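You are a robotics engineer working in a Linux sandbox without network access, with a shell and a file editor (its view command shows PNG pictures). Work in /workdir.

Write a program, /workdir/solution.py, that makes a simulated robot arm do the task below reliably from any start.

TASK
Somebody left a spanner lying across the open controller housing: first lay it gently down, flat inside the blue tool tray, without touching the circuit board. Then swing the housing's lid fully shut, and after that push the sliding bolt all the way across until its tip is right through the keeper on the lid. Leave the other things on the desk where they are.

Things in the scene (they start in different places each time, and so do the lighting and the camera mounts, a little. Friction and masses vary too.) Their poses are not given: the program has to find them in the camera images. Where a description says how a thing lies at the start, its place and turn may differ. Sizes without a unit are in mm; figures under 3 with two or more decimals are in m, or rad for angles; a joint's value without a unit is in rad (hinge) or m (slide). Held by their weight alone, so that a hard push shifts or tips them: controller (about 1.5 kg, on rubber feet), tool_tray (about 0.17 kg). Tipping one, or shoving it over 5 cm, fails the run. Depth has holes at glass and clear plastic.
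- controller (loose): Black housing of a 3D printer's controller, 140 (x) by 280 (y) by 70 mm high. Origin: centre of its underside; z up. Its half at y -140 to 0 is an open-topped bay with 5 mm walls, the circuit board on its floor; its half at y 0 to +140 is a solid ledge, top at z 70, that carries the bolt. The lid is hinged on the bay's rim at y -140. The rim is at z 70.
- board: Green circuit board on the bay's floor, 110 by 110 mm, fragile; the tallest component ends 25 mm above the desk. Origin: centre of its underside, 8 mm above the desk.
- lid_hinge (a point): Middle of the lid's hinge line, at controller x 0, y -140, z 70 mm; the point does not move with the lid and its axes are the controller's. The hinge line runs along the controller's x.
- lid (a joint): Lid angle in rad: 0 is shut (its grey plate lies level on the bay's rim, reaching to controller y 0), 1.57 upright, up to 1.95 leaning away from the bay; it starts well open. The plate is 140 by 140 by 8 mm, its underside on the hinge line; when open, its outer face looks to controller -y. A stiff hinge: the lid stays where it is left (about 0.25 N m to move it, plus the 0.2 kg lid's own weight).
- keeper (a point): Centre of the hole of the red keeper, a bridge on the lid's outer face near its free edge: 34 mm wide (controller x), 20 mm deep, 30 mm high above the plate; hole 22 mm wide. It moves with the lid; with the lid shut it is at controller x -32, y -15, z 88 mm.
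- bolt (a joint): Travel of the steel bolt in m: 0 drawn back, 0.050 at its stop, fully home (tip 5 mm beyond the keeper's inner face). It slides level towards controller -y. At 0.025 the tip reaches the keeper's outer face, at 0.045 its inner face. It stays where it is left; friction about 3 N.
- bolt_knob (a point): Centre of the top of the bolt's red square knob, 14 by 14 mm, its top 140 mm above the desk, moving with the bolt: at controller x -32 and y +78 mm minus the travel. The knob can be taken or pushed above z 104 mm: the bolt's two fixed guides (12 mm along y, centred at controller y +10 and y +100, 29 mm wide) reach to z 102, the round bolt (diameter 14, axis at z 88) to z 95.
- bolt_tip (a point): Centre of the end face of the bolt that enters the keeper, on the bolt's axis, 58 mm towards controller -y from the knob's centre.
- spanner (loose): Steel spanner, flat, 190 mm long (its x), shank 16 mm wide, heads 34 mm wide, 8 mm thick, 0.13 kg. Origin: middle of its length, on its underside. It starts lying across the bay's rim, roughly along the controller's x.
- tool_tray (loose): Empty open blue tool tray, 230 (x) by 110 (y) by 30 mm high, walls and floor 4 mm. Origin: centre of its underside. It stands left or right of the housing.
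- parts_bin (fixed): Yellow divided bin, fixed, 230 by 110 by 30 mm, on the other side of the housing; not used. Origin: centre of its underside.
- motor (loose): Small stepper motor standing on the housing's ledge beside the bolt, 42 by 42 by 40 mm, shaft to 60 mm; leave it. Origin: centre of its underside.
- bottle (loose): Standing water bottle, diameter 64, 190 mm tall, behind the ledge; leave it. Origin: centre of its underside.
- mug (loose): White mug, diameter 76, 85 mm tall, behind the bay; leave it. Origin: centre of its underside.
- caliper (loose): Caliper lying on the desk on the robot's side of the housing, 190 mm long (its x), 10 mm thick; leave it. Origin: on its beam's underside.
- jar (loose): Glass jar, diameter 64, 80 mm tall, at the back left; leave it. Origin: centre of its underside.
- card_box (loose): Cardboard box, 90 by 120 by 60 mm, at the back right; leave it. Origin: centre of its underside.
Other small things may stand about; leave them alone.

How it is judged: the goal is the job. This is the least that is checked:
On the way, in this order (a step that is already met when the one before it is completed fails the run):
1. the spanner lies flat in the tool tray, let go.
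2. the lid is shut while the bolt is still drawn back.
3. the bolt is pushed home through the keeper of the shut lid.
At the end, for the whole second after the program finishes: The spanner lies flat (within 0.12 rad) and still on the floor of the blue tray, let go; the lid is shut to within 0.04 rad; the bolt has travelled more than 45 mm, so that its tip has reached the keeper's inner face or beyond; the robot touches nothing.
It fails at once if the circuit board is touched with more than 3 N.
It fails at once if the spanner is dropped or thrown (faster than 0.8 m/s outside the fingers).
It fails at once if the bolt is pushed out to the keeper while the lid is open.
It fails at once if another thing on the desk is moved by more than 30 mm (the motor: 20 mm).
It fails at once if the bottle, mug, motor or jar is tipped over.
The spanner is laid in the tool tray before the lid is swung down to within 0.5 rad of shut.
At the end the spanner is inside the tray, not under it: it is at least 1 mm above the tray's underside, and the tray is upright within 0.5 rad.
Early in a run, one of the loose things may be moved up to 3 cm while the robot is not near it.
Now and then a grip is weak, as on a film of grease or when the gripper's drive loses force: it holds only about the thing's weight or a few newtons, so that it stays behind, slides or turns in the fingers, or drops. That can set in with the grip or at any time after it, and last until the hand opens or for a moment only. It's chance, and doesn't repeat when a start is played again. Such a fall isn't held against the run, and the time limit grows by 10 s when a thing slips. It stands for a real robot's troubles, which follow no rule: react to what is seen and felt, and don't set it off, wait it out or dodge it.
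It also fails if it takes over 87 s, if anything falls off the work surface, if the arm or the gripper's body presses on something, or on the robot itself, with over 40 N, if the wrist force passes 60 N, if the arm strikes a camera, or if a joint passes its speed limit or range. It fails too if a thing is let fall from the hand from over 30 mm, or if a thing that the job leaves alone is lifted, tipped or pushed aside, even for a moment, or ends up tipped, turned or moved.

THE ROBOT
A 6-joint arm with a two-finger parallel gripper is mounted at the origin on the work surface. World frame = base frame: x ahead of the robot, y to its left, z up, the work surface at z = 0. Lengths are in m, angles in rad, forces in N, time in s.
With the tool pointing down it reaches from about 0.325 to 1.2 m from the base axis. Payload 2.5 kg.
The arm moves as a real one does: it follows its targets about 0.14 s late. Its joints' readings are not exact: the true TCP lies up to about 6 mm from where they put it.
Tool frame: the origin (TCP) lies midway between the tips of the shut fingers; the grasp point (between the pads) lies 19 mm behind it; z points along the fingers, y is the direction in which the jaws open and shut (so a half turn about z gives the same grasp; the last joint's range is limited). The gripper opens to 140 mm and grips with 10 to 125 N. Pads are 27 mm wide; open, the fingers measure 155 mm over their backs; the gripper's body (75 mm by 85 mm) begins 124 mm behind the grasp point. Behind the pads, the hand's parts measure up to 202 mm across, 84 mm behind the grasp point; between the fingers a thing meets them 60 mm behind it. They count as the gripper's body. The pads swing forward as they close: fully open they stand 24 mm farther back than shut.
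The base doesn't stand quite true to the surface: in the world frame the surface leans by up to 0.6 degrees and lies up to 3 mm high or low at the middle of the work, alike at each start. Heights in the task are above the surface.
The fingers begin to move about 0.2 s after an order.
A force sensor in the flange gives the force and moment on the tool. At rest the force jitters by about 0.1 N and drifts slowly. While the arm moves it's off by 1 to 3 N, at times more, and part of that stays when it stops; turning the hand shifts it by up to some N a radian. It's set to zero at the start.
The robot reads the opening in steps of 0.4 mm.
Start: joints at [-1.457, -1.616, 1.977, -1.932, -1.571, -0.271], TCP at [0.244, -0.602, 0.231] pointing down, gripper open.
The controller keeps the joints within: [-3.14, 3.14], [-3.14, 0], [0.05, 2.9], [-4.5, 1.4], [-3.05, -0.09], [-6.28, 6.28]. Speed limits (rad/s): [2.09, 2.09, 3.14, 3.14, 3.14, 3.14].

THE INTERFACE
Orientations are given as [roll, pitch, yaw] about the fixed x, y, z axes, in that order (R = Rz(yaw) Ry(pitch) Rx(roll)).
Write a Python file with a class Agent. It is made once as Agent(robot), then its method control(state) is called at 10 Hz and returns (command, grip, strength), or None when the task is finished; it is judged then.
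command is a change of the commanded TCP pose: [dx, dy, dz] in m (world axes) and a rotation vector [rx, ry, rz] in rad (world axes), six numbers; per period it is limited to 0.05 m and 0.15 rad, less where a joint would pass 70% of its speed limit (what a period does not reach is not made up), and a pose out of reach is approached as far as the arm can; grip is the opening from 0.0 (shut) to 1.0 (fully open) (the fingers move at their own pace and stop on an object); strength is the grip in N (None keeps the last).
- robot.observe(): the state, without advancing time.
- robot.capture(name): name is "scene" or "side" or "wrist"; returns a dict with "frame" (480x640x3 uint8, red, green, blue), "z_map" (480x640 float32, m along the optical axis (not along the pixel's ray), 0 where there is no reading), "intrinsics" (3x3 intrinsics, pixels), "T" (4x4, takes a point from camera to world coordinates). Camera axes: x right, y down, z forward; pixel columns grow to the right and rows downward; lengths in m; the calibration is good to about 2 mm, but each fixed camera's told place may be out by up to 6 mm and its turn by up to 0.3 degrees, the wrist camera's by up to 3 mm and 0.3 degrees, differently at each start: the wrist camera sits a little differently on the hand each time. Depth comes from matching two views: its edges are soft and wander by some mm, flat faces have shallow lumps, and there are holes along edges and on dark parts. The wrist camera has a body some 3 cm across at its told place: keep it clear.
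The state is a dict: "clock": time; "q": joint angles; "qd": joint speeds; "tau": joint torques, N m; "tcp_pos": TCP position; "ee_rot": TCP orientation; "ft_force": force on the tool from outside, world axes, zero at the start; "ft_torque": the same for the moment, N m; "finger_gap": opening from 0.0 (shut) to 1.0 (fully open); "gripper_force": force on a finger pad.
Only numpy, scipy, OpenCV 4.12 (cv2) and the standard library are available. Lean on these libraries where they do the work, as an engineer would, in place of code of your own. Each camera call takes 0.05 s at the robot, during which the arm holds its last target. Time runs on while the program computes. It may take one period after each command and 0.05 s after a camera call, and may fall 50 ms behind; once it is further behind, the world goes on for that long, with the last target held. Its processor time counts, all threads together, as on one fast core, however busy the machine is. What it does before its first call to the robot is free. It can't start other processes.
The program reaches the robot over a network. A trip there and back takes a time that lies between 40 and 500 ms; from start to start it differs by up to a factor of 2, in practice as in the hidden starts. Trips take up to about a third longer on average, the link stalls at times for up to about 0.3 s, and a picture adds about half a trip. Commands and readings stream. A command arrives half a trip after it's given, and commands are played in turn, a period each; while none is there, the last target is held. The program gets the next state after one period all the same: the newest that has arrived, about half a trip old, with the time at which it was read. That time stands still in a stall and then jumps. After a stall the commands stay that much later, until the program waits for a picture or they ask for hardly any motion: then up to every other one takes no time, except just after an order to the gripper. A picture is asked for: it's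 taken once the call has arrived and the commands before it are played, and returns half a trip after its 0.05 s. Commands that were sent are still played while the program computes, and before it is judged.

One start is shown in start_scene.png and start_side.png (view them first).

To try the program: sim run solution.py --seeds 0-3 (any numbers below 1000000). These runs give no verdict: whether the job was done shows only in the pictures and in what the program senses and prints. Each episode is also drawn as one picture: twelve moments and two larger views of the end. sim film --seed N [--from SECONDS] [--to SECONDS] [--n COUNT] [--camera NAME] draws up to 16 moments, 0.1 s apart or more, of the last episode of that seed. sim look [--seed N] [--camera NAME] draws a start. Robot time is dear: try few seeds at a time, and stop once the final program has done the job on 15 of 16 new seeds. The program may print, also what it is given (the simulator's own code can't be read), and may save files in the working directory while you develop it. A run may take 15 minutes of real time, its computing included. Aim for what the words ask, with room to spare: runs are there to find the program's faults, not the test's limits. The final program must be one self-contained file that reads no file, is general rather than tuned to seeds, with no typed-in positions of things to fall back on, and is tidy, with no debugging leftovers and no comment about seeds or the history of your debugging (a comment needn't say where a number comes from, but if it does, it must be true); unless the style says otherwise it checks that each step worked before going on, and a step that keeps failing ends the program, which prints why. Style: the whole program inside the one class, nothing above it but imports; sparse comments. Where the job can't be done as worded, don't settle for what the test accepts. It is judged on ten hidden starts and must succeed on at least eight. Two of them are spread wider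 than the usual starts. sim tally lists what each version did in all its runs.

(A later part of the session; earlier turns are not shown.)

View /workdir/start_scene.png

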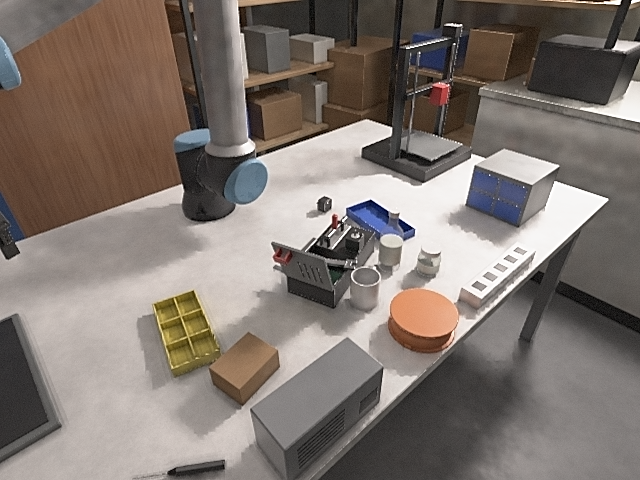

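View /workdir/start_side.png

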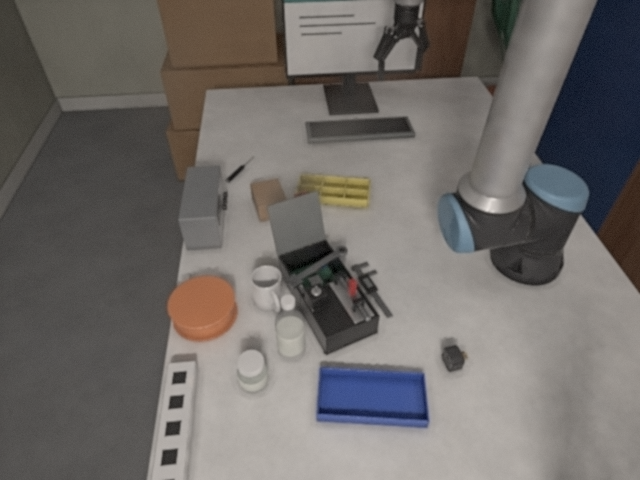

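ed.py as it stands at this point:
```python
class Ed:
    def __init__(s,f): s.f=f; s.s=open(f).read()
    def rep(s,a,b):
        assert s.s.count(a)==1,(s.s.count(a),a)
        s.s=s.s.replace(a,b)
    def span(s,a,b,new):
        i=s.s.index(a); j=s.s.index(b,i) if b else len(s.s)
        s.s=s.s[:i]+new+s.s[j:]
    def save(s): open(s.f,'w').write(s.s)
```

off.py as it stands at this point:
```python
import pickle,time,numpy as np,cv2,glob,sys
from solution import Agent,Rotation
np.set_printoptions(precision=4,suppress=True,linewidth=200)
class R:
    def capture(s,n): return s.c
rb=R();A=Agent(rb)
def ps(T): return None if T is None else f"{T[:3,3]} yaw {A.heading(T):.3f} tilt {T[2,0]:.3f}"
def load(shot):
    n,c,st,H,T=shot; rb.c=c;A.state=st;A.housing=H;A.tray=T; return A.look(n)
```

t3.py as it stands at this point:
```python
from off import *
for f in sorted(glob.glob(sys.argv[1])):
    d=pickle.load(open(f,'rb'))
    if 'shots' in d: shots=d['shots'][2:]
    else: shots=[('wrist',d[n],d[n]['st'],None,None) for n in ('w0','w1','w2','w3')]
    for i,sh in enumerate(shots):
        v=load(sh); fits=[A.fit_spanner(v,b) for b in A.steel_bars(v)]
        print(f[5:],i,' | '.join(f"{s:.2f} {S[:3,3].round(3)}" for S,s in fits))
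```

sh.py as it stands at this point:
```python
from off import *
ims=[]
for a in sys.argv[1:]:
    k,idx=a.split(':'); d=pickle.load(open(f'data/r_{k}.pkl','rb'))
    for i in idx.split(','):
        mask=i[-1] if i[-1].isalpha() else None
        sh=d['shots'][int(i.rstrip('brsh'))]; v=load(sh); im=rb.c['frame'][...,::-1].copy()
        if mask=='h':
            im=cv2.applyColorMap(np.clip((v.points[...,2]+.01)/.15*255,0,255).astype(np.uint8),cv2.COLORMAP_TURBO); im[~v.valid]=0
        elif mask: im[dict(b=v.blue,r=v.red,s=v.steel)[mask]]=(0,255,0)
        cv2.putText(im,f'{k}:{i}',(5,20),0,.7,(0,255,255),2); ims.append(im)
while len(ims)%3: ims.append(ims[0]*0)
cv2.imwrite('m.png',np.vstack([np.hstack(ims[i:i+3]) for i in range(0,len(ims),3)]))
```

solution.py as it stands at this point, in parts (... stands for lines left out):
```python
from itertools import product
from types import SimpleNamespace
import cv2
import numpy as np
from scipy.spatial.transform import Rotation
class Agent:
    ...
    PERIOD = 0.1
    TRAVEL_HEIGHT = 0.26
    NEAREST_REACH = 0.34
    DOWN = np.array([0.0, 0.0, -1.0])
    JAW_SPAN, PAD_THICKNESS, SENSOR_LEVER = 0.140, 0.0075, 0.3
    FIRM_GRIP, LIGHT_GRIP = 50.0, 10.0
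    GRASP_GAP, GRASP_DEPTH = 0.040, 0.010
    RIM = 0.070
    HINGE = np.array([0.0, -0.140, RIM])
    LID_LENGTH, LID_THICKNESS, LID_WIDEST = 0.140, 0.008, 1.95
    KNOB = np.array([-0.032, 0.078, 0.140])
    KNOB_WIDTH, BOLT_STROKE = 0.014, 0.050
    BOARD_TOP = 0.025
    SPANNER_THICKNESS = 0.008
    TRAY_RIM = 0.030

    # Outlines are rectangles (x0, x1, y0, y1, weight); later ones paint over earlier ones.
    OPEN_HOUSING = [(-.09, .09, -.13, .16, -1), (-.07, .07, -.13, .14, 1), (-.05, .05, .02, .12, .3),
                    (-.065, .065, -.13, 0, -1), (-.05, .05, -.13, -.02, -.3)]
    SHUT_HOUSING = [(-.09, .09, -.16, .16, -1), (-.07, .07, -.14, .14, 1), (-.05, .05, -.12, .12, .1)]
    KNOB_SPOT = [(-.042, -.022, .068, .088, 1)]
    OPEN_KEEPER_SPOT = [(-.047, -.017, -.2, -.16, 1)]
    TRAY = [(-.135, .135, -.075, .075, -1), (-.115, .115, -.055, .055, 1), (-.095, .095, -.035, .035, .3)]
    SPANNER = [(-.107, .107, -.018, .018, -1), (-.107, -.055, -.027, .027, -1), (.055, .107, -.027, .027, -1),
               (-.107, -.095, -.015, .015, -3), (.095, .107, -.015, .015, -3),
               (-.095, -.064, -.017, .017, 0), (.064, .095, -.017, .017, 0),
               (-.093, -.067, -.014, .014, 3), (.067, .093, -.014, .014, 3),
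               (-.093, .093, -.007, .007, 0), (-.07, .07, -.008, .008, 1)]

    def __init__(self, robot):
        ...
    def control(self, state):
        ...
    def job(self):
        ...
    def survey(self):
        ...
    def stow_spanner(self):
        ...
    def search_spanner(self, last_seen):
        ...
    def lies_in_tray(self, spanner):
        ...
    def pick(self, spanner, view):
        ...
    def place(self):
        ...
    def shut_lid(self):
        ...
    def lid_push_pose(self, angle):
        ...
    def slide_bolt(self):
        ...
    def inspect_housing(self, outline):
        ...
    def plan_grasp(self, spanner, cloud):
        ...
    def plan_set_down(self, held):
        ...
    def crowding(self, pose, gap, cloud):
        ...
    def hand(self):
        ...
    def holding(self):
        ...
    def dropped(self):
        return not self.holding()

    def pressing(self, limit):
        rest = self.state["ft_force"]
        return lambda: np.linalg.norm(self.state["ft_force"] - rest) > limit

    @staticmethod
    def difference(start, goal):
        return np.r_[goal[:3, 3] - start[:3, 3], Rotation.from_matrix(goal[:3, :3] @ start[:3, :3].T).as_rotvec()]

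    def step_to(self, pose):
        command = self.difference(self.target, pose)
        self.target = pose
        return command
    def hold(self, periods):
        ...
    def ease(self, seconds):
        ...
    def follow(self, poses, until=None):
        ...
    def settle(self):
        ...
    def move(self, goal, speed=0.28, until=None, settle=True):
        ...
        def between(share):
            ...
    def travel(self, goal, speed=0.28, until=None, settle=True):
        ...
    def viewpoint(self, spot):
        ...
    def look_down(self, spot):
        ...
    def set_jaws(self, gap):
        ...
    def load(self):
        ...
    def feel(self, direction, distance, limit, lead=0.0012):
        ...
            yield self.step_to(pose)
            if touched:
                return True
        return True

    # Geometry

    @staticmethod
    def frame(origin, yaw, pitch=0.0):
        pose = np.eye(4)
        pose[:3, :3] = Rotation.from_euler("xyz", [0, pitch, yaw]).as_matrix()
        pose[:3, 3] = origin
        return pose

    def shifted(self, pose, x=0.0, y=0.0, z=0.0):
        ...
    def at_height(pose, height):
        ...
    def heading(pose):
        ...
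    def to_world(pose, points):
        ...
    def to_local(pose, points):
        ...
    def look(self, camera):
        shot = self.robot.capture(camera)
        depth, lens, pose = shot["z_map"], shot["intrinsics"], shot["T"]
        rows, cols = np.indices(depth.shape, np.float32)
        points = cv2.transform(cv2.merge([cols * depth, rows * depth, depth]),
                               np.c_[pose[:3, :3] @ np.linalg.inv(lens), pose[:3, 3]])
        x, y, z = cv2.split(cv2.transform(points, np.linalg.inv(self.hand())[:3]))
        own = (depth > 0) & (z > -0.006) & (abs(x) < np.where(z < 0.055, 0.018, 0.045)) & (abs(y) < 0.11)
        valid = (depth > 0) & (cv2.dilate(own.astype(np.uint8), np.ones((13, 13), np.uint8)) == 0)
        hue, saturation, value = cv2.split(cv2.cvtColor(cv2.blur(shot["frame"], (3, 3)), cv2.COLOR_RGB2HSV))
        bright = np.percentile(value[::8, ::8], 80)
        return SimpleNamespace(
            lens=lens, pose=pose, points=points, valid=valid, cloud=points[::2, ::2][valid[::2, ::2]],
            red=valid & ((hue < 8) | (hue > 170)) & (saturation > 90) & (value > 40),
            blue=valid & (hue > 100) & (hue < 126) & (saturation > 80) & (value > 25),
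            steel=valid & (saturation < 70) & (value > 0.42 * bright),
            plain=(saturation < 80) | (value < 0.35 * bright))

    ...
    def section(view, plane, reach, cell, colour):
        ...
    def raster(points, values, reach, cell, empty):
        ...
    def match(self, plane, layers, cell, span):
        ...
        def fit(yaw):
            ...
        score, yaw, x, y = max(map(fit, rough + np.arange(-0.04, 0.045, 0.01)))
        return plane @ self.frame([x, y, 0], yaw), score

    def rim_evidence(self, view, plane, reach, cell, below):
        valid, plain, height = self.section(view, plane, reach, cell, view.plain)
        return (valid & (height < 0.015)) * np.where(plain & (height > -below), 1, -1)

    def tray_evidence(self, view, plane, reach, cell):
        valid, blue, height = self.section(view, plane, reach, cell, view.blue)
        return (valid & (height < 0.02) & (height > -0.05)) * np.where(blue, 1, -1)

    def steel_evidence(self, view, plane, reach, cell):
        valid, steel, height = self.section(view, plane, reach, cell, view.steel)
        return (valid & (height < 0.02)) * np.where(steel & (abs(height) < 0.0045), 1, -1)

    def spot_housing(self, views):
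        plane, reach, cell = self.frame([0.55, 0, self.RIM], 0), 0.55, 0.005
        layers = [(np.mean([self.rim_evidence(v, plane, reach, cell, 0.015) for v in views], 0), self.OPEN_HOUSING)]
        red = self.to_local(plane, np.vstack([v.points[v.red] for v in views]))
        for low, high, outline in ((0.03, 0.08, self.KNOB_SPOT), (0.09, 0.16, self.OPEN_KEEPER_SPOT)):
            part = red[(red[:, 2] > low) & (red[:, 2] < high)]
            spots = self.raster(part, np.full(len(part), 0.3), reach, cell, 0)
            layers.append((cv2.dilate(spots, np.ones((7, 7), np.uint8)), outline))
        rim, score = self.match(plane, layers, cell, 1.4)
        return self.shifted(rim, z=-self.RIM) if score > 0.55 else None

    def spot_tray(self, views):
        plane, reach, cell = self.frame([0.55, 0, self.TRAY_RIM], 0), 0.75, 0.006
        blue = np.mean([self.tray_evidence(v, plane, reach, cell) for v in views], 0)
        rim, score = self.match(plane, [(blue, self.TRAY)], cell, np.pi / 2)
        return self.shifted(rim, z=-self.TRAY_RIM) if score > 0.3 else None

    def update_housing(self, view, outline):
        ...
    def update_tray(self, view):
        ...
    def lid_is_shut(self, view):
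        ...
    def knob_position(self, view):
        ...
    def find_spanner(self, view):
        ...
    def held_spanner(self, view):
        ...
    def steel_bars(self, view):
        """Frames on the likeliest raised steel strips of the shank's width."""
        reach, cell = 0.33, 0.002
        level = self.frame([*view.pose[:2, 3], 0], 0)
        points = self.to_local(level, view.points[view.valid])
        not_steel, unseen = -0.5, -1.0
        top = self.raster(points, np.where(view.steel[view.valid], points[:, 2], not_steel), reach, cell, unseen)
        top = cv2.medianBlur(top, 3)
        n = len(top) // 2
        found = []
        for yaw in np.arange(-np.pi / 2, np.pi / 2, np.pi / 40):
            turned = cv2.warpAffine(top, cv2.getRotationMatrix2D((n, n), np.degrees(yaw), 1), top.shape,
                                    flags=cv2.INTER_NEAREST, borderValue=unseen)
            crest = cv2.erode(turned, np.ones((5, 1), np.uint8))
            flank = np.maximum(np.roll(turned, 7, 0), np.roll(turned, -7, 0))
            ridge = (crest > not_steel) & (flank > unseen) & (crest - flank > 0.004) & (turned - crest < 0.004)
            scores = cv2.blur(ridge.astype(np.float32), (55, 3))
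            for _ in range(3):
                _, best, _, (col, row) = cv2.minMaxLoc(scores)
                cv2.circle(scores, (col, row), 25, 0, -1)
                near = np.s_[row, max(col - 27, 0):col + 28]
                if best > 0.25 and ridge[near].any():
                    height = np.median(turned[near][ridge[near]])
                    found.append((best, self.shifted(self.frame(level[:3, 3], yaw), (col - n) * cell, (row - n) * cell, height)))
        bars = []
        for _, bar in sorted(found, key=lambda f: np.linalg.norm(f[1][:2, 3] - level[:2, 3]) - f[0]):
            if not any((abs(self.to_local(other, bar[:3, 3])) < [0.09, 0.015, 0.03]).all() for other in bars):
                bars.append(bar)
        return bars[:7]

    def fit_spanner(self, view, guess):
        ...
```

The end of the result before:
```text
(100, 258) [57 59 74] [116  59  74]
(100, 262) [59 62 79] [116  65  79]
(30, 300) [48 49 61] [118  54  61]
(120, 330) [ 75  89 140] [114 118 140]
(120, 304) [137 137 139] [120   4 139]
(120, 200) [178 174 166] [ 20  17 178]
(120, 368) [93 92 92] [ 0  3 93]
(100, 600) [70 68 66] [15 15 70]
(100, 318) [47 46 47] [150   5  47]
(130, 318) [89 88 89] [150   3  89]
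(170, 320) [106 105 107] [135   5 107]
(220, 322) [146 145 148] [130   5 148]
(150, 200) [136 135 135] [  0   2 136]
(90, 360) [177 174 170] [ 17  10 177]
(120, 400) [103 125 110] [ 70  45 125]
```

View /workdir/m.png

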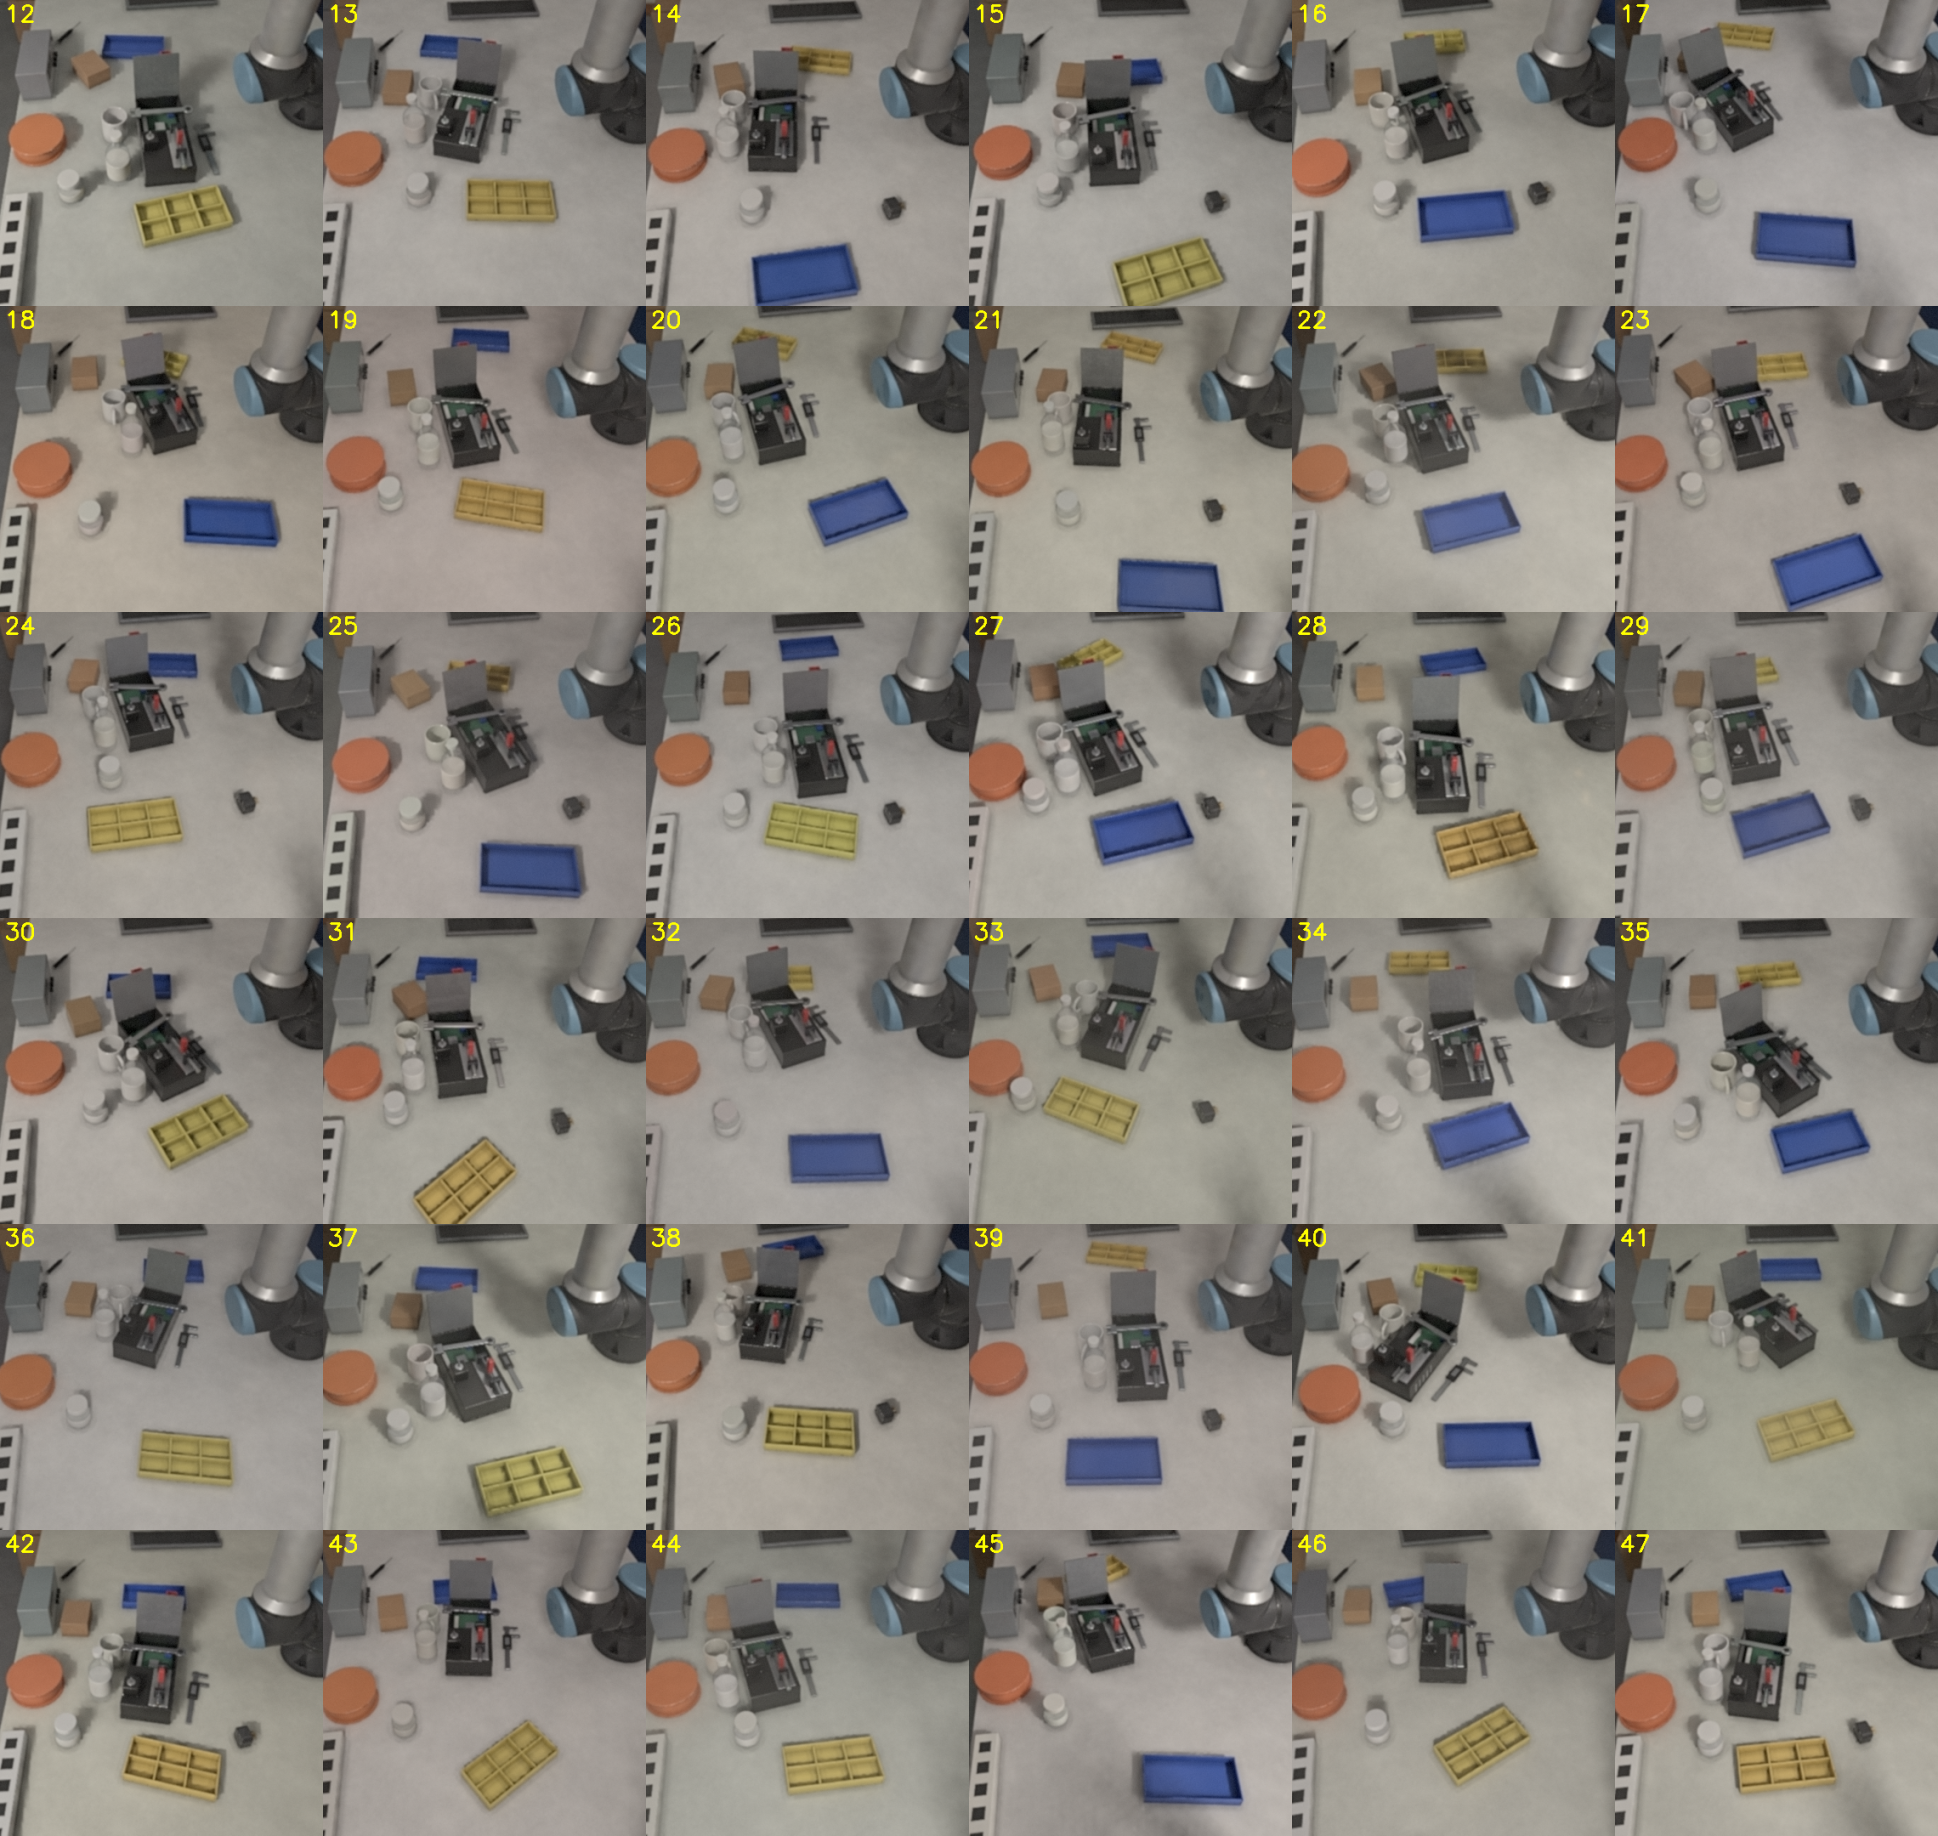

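```bash
cd /workdir; python3 - <<'E'
from ed import Ed
e=Ed('solution.py')
# colour
e.span("        hue, saturation, value = cv2.split","    @staticmethod\n    def section",'''        colour = cv2.blur(shot["frame"], (3, 3))
        samples = colour[::8, ::8].reshape(-1, 3).astype(float)
        desk = np.median(samples[samples.sum(1) >= np.percentile(samples.sum(1), 70)], axis=0)
        hue, saturation, value = cv2.split(cv2.cvtColor(cv2.transform(colour, np.diag(200 / desk)), cv2.COLOR_RGB2HSV))
        return SimpleNamespace(
            lens=lens, pose=pose, points=points, valid=valid, cloud=points[::2, ::2][valid[::2, ::2]],
            red=valid & ((hue < 7) | (hue > 168)) & (saturation > 80) & (value > 40),
            blue=valid & (hue > 100) & (hue < 126) & (saturation > 45) & (value > 30),
            grey=valid & ((saturation < 55) | (value < 45)))

''')
e.s=e.s.replace("view.steel","view.grey").replace("view.plain","view.grey")
e.rep("valid, plain, height","valid, grey, height"); e.rep("np.where(plain &","np.where(grey &")
e.rep("valid, steel, height","valid, grey, height"); e.rep("np.where(steel &","np.where(grey &")
e.s=e.s.replace("not_steel","coloured")
# survey
e.rep('''    KNOB_SPOT = [(-.042, -.022, .068, .088, 1)]
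    OPEN_KEEPER_SPOT = [(-.047, -.017, -.2, -.16, 1)]
''','''    KNOB_SPOT = [(-.037, -.027, .06, .08, 1)]
    OPEN_LID = [(-.07, .07, -.165, -.14, 1)]
''')
e.span("        red = self.to_local(plane, np.vstack","        rim, score = self.match(plane, layers",'''        for masks, low, high, outline in (([v.red for v in views], 0.03, 0.08, self.KNOB_SPOT),
                                          ([v.grey for v in views], 0.04, 0.14, self.OPEN_LID)):
            points = self.to_local(plane, np.vstack([v.points[mask] for v, mask in zip(views, masks)]))
            points = points[(points[:, 2] > low) & (points[:, 2] < high)]
            spots = self.raster(points, np.full(len(points), 0.4), reach, cell, 0)
            layers.append((cv2.dilate(spots, np.ones((3, 3), np.uint8)), outline))
''')
e.rep("self.match(plane, layers, cell, 1.4)","self.match(plane, layers, cell, 1.75)")
e.rep("self.frame([0.55, 0, self.TRAY_RIM], 0), 0.75","self.frame([0.55, 0, self.TRAY_RIM / 2], 0), 0.75")
e.rep('''        rim, score = self.match(plane, [(blue, self.TRAY)], cell, np.pi / 2)
        return self.shifted(rim, z=-self.TRAY_RIM) if score > 0.3 else None''','''        tray, score = self.match(plane, [(blue, self.TRAY)], cell, np.pi / 2)
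        return self.at_height(tray, 0) if score > 0.3 else None''')
e.rep("(height < 0.02) & (height > -0.05)","(height < 0.03) & (height > -0.05)")
e.save()
E
cat > t6.py <<'E'
from off import *
import solution
for f in sorted(glob.glob(sys.argv[1])):
    d=pickle.load(open(f,'rb')); vs=[load(s) for s in d['shots'][:2]]
    rec=[]; m=Agent.match
    def mm(plane,layers,cell,span):
        r=m(A,plane,layers,cell,span); rec.append((plane,layers,cell,r)); return r
    A.match=mm; t=time.process_time(); H=A.spot_housing(vs); T=A.spot_tray(vs); t=time.process_time()-t; del A.match
    plane,layers,cell,(P,sc)=rec[0]; y0=A.heading(P)
    # best score at other quadrants
    others=[]
    for k in (1,2,3):
        n=len(layers[0][0])//2
        L=[(np.rot90(e,k).copy(),o) for e,o in layers]
        ys=[(cv2.warpAffine(e.astype(np.float32),cv2.getRotationMatrix2D((n,n),np.degrees(y0),1),e.shape),o) for e,o in L]
        others.append(round(m(A,plane,ys,cell,0.7)[1],2))
    Hf,Tf=d['shots'][-1][3:5]
    print(f[5:],ps(H),round(sc,2),others,'| tray',round(rec[1][3][1],2),(T[:2,3]-Tf[:2,3]).round(3),round(A.heading(T)-A.heading(Tf),2),round(t,2))
E
python3 t6.py 'data/r_*'; python3 t3.py 'data/r_c*' | sed 's/0.00 \[[^]]*\]/-/g';python3 t3.py 'data/r_a*' | sed 's/0.00 \[[^]]*\]/-/g'
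```

```text
r_a_17310.pkl [ 0.445 -0.035  0.   ] yaw -0.300 tilt 0.000 1.08 [0.74, 0.8, 1.05] | tray 0.51 [0.006 0.018] 0.02 1.08
r_a_20478.pkl [ 0.45 -0.04  0.  ] yaw -0.240 tilt 0.000 1.24 [0.76, 0.83, 1.04] | tray 0.53 [-0.017  0.009] 0.02 1.03
r_b_11940.pkl [ 0.565 -0.075  0.   ] yaw -0.550 tilt 0.000 1.16 [0.89, 0.84, 0.86] | tray 0.5 [0.022 0.013] -0.0 1.13
r_b_19045.pkl [ 0.475 -0.135  0.   ] yaw 0.320 tilt 0.000 1.14 [0.78, 0.85, 0.94] | tray 0.7 [-0.02   0.007] -0.0 1.11
r_b_23779.pkl [ 0.57  -0.095  0.   ] yaw -0.240 tilt 0.000 1.14 [0.77, 0.82, 0.79] | tray 0.47 [ 0.01 -0.01] -0.0 1.21
r_b_33543.pkl [ 0.635 -0.09   0.   ] yaw -0.240 tilt 0.000 1.21 [0.8, 0.83, 0.83] | tray 0.66 [-0.016  0.01 ] 0.03 1.12
r_b_35968.pkl [ 0.52  -0.075  0.   ] yaw 0.250 tilt 0.000 1.21 [0.8, 0.92, 1.06] | tray 0.54 [-0.026  0.008] -0.0 1.15
r_b_36756.pkl [0.495 0.08  0.   ] yaw 0.050 tilt 0.000 1.26 [0.71, 0.83, 1.13] | tray 0.61 [ 0.003 -0.013] 0.02 1.07
r_c_12193.pkl [ 0.55 -0.11  0.  ] yaw -1.030 tilt 0.000 1.15 [0.88, 0.91, 0.86] | tray 0.59 [ 0.021 -0.013] -0.02 1.09
r_c_20622.pkl [ 0.49 -0.14  0.  ] yaw -0.580 tilt 0.000 1.11 [0.79, 0.81, 0.93] | tray 0.64 [-0.004  0.031] 0.01 1.1
r_c_25122.pkl [ 0.555 -0.015  0.   ] yaw 0.140 tilt 0.000 1.09 [0.76, 0.83, 0.86] | tray 0.59 [-0.019 -0.002] 0.03 1.05
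r_c_51000.pkl [0.525 0.085 0.   ] yaw 0.150 tilt 0.000 1.17 [0.69, 0.81, 0.88] | tray 0.61 [0. 0.] 0.06 1.08
r_c_12193.pkl 0 0.55 [ 0.474 -0.148  0.077] | - | -
r_c_12193.pkl 1 0.66 [ 0.471 -0.145  0.077] | - | - | - | -
r_c_12193.pkl 2 0.44 [ 0.471 -0.147  0.096] | 0.34 [ 0.421 -0.154  0.008] | 0.21 [ 0.65  -0.165  0.077]
r_c_12193.pkl 3 0.70 [ 0.459 -0.138  0.077] | 0.69 [ 0.458 -0.139  0.077] | - | - | - | -
r_c_12193.pkl 4 0.76 [ 0.462 -0.14   0.076] | - | -
r_c_12193.pkl 5 0.47 [ 0.457 -0.143  0.096] | 0.32 [ 0.564 -0.188  0.068] | -
r_c_12193.pkl 6 0.47 [0.489 0.408 0.269] | 0.25 [0.326 0.707 0.044] | -
r_c_12193.pkl 7 0.92 [0.529 0.42  0.01 ] | - | 0.87 [0.527 0.42  0.008] | -
r_c_20622.pkl 0 0.79 [ 0.448 -0.207  0.073] | - | - | - | - | - | 0.79 [ 0.448 -0.206  0.073]
r_c_20622.pkl 1 0.69 [ 0.45  -0.207  0.074] | -
r_c_20622.pkl 2 0.46 [ 0.449 -0.209  0.094] | -
r_c_20622.pkl 3 0.57 [ 0.46  -0.146  0.054] | - | - | - | 0.30 [ 0.38  -0.176  0.061] | - | -
r_c_20622.pkl 4 0.68 [ 0.465 -0.146  0.053] | - | - | - | - | -
r_c_20622.pkl 5 - | -
r_c_20622.pkl 6 - | - | 0.46 [ 0.465 -0.146  0.052]
r_c_20622.pkl 7 - | 0.16 [ 0.392  0.293 -0.006]
r_c_25122.pkl 0 0.76 [ 0.559 -0.082  0.078] | 0.30 [ 0.599 -0.027  0.04 ] | - | 0.32 [0.418 0.024 0.005]
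r_c_25122.pkl 1 0.70 [ 0.56  -0.08   0.079] | 0.31 [ 0.525 -0.004  0.088] | 0.21 [0.595 0.092 0.117] | - | - | -
r_c_25122.pkl 2 0.46 [ 0.561 -0.083  0.098] | 0.35 [ 0.6   -0.05   0.031] | -
r_c_25122.pkl 3 0.78 [ 0.555 -0.085  0.078] | - | - | - | - | -
r_c_25122.pkl 4 0.73 [ 0.558 -0.084  0.079] | 0.73 [ 0.557 -0.084  0.078] | 0.24 [ 0.576 -0.121  0.001] | -
r_c_25122.pkl 5 0.47 [ 0.559 -0.089  0.098] | 0.26 [ 0.667 -0.041  0.023] | 0.19 [ 0.612  0.001 -0.004]
r_c_25122.pkl 6 0.47 [0.411 0.374 0.27 ] | - | -
r_c_25122.pkl 7 0.92 [0.49  0.38  0.011] | - | 0.90 [0.49  0.38  0.009] | -
r_c_51000.pkl 0 0.75 [0.528 0.024 0.075] | - | - | -
r_c_51000.pkl 1 0.67 [0.528 0.026 0.076] | 0.66 [0.528 0.027 0.076] | -
r_c_51000.pkl 2 0.45 [0.527 0.022 0.096]
r_c_51000.pkl 3 0.89 [0.359 0.263 0.003] | - | -
r_a_17310.pkl 0 0.79 [ 0.412 -0.09   0.076] | - | -
r_a_17310.pkl 1 0.74 [ 0.413 -0.09   0.077] | 0.29 [ 0.404 -0.215  0.199] | 0.26 [0.429 0.02  0.092] | - | - | 0.30 [ 0.42  -0.064  0.075]
r_a_17310.pkl 2 0.48 [ 0.415 -0.093  0.096] | - | 0.39 [ 0.417 -0.102  0.096] | 0.36 [ 0.49  -0.154  0.045]
r_a_17310.pkl 3 0.18 [ 0.387 -0.612 -0.004] | 0.47 [ 0.351 -0.454  0.27 ]
r_a_17310.pkl 4 0.93 [ 0.407 -0.457  0.01 ] | -
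r_a_17310.pkl 5 - | - | - | -
r_a_17310.pkl 6 - | - | -
r_a_17310.pkl 7 0.42 [ 0.384 -0.033  0.073] | - | -
r_a_20478.pkl 0 0.76 [ 0.418 -0.104  0.076] | 0.34 [ 0.355 -0.08   0.033] | - | 0.47 [ 0.421 -0.024  0.089] | 0.77 [ 0.418 -0.104  0.076]
r_a_20478.pkl 1 0.67 [ 0.42  -0.104  0.077] | - | - | 0.68 [ 0.42  -0.105  0.077] | - | -
r_a_20478.pkl 2 0.46 [ 0.421 -0.104  0.096] | 0.16 [ 0.419 -0.168 -0.001] | 0.40 [ 0.422 -0.113  0.095] | -
r_a_20478.pkl 3 0.45 [ 0.505 -0.446  0.269] | -
r_a_20478.pkl 4 0.92 [ 0.569 -0.446  0.012] | 0.24 [ 0.695 -0.381  0.   ] | 0.77 [ 0.569 -0.446  0.011]
r_a_20478.pkl 5 - | -
r_a_20478.pkl 6 - | - | 0.44 [0.342 0.056 0.004]
r_a_20478.pkl 7 - | - | 0.42 [0.342 0.055 0.004]
```

```bash
cd /workdir; python3 - <<'E'
from ed import Ed
e=Ed('solution.py')
e.rep("    OPEN_LID = [(-.07, .07, -.165, -.14, 1)]\n","")
e.rep("    KNOB_SPOT =","    FOOTPRINT = [(-.07, .07, -.14, .14, 1)]\n    KNOB_SPOT =")
e.rep("            grey=valid & ((saturation < 55) | (value < 45)))","            grey=valid & ((saturation < 55) | (value < 45)), dark=value < 125)")
e.rep('''    def tray_evidence(''','''    def dark_evidence(self, view, plane, reach, cell):
        valid, dark, height = self.section(view, plane, reach, cell, view.dark)
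        return (valid & (height < 0.015)) * np.where(dark, 1, -1 * (height < -0.05))

    def tray_evidence(''')
e.span("        layers = [(np.mean([self.rim_evidence","        rim, score = self.match(plane, layers",'''        red = self.to_local(plane, np.vstack([v.points[v.red] for v in views]))
        red = red[(red[:, 2] > 0.03) & (red[:, 2] < 0.08)]
        knob = cv2.dilate(self.raster(red, np.full(len(red), 0.3), reach, cell, 0), np.ones((3, 3), np.uint8))
        layers = [(np.mean([self.rim_evidence(v, plane, reach, cell, 0.015) for v in views], 0), self.OPEN_HOUSING),
                  (np.mean([self.dark_evidence(v, plane, reach, cell) for v in views], 0), self.FOOTPRINT),
                  (knob, self.KNOB_SPOT)]
''')
e.save()
E
python3 t6.py 'data/r_*'; python3 sh.py a_17310:0s,1s,0b c_12193:0s,1r,1b
```

```text
r_a_17310.pkl [ 0.45  -0.025  0.   ] yaw -0.260 tilt 0.000 1.24 [0.95, 1.07, 1.0] | tray 0.51 [0.006 0.018] 0.02 0.73
r_a_20478.pkl [ 0.455 -0.04   0.   ] yaw -0.210 tilt 0.000 1.4 [1.02, 0.76, 0.84] | tray 0.53 [-0.017  0.009] 0.02 0.74
r_b_11940.pkl [ 0.565 -0.07   0.   ] yaw -0.580 tilt 0.000 1.38 [1.03, 1.06, 1.06] | tray 0.5 [0.022 0.013] -0.0 0.76
r_b_19045.pkl [ 0.475 -0.13   0.   ] yaw 0.330 tilt 0.000 1.2 [0.96, 1.09, 0.96] | tray 0.7 [-0.02   0.007] -0.0 0.74
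r_b_23779.pkl [ 0.575 -0.095  0.   ] yaw -0.190 tilt 0.000 1.28 [1.04, 0.95, 0.85] | tray 0.47 [ 0.01 -0.01] -0.0 0.71
r_b_33543.pkl [ 0.635 -0.085  0.   ] yaw -0.210 tilt 0.000 1.44 [1.04, 1.07, 0.96] | tray 0.66 [-0.016  0.01 ] 0.03 0.71
r_b_35968.pkl [ 0.52 -0.07  0.  ] yaw 0.250 tilt 0.000 1.32 [1.05, 1.05, 0.94] | tray 0.54 [-0.026  0.008] -0.0 0.74
r_b_36756.pkl [0.495 0.08  0.   ] yaw 0.040 tilt 0.000 1.36 [0.97, 1.06, 0.9] | tray 0.61 [ 0.003 -0.013] 0.02 0.76
r_c_12193.pkl [ 0.55 -0.11  0.  ] yaw -1.060 tilt 0.000 1.31 [1.06, 0.97, 1.06] | tray 0.59 [ 0.021 -0.013] -0.02 0.77
r_c_20622.pkl [ 0.49  -0.135  0.   ] yaw -0.620 tilt 0.000 1.28 [1.04, 1.05, 1.06] | tray 0.64 [-0.004  0.031] 0.01 0.77
r_c_25122.pkl [0.55  0.005 0.   ] yaw 0.140 tilt 0.000 1.3 [1.0, 0.87, 0.77] | tray 0.59 [-0.019 -0.002] 0.03 0.75
r_c_51000.pkl [0.53  0.085 0.   ] yaw 0.150 tilt 0.000 1.17 [0.99, 1.04, 0.91] | tray 0.61 [0. 0.] 0.06 0.74
Traceback (most recent call last):
  File "/workdir/sh.py", line 10, in <module>
    elif mask: im[dict(b=v.blue,r=v.red,s=v.steel)[mask]]=(0,255,0)
                                          ^^^^^^^
AttributeError: 'types.SimpleNamespace' object has no attribute 'steel'
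```

```bash
cd /workdir; sed -i 's/s=v.steel/s=v.dark/' sh.py; python3 - <<'E'
from ed import Ed
e=Ed('solution.py')
e.rep("np.where(dark, 1, -1 * (height < -0.05))","np.where(dark & (height > -self.RIM + 0.005), 1, -1 * (height < -0.05))")
e.save()
e=Ed('t6.py')
e.rep("others.append(round(m(A,plane,ys,cell,0.7)[1],2))","r=m(A,plane,ys,cell,0.7); others.append((round(r[1],2),int(np.linalg.norm(r[0][:2,3]-plane[:2,3])*100)))")
e.save()
E
python3 t6.py 'data/r_*'; python3 sh.py a_17310:0s,1s,0b c_12193:0s,1s,1b
```

View /workdir/m.png

```text
r_a_17310.pkl [ 0.45  -0.025  0.   ] yaw -0.260 tilt 0.000 1.23 [(0.87, 5), (0.67, 12), (0.6, 12)] | tray 0.51 [0.006 0.018] 0.02 0.77
r_a_20478.pkl [ 0.455 -0.04   0.   ] yaw -0.210 tilt 0.000 1.38 [(0.97, 6), (0.72, 8), (0.67, 15)] | tray 0.53 [-0.017  0.009] 0.02 0.74
r_b_11940.pkl [ 0.565 -0.07   0.   ] yaw -0.580 tilt 0.000 1.37 [(1.01, 11), (0.75, 11), (0.7, 6)] | tray 0.5 [0.022 0.013] -0.0 0.73
r_b_19045.pkl [ 0.475 -0.13   0.   ] yaw 0.330 tilt 0.000 1.2 [(0.95, 9), (0.71, 18), (0.66, 20)] | tray 0.7 [-0.02   0.007] -0.0 0.72
r_b_23779.pkl [ 0.575 -0.095  0.   ] yaw -0.190 tilt 0.000 1.28 [(0.97, 10), (0.7, 15), (0.71, 9)] | tray 0.47 [ 0.01 -0.01] -0.0 0.72
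r_b_33543.pkl [ 0.635 -0.085  0.   ] yaw -0.210 tilt 0.000 1.43 [(1.01, 15), (0.75, 10), (0.71, 8)] | tray 0.66 [-0.016  0.01 ] 0.03 0.73
r_b_35968.pkl [ 0.52 -0.07  0.  ] yaw 0.250 tilt 0.000 1.32 [(1.04, 5), (0.74, 4), (0.74, 12)] | tray 0.54 [-0.026  0.008] -0.0 0.75
r_b_36756.pkl [0.495 0.08  0.   ] yaw 0.040 tilt 0.000 1.36 [(0.96, 10), (0.72, 6), (0.73, 13)] | tray 0.61 [ 0.003 -0.013] 0.02 0.72
r_c_12193.pkl [ 0.55 -0.11  0.  ] yaw -1.060 tilt 0.000 1.3 [(0.95, 15), (0.77, 15), (0.79, 8)] | tray 0.59 [ 0.021 -0.013] -0.02 0.74
r_c_20622.pkl [ 0.49  -0.135  0.   ] yaw -0.620 tilt 0.000 1.28 [(0.96, 13), (0.73, 21), (0.6, 22)] | tray 0.64 [-0.004  0.031] 0.01 0.68
r_c_25122.pkl [0.555 0.    0.   ] yaw 0.170 tilt 0.000 1.28 [(0.89, 4), (0.74, 5), (0.71, 5)] | tray 0.59 [-0.019 -0.002] 0.03 0.74
r_c_51000.pkl [0.53  0.085 0.   ] yaw 0.150 tilt 0.000 1.17 [(0.95, 12), (0.63, 22), (0.7, 10)] | tray 0.61 [0. 0.] 0.06 0.76
```

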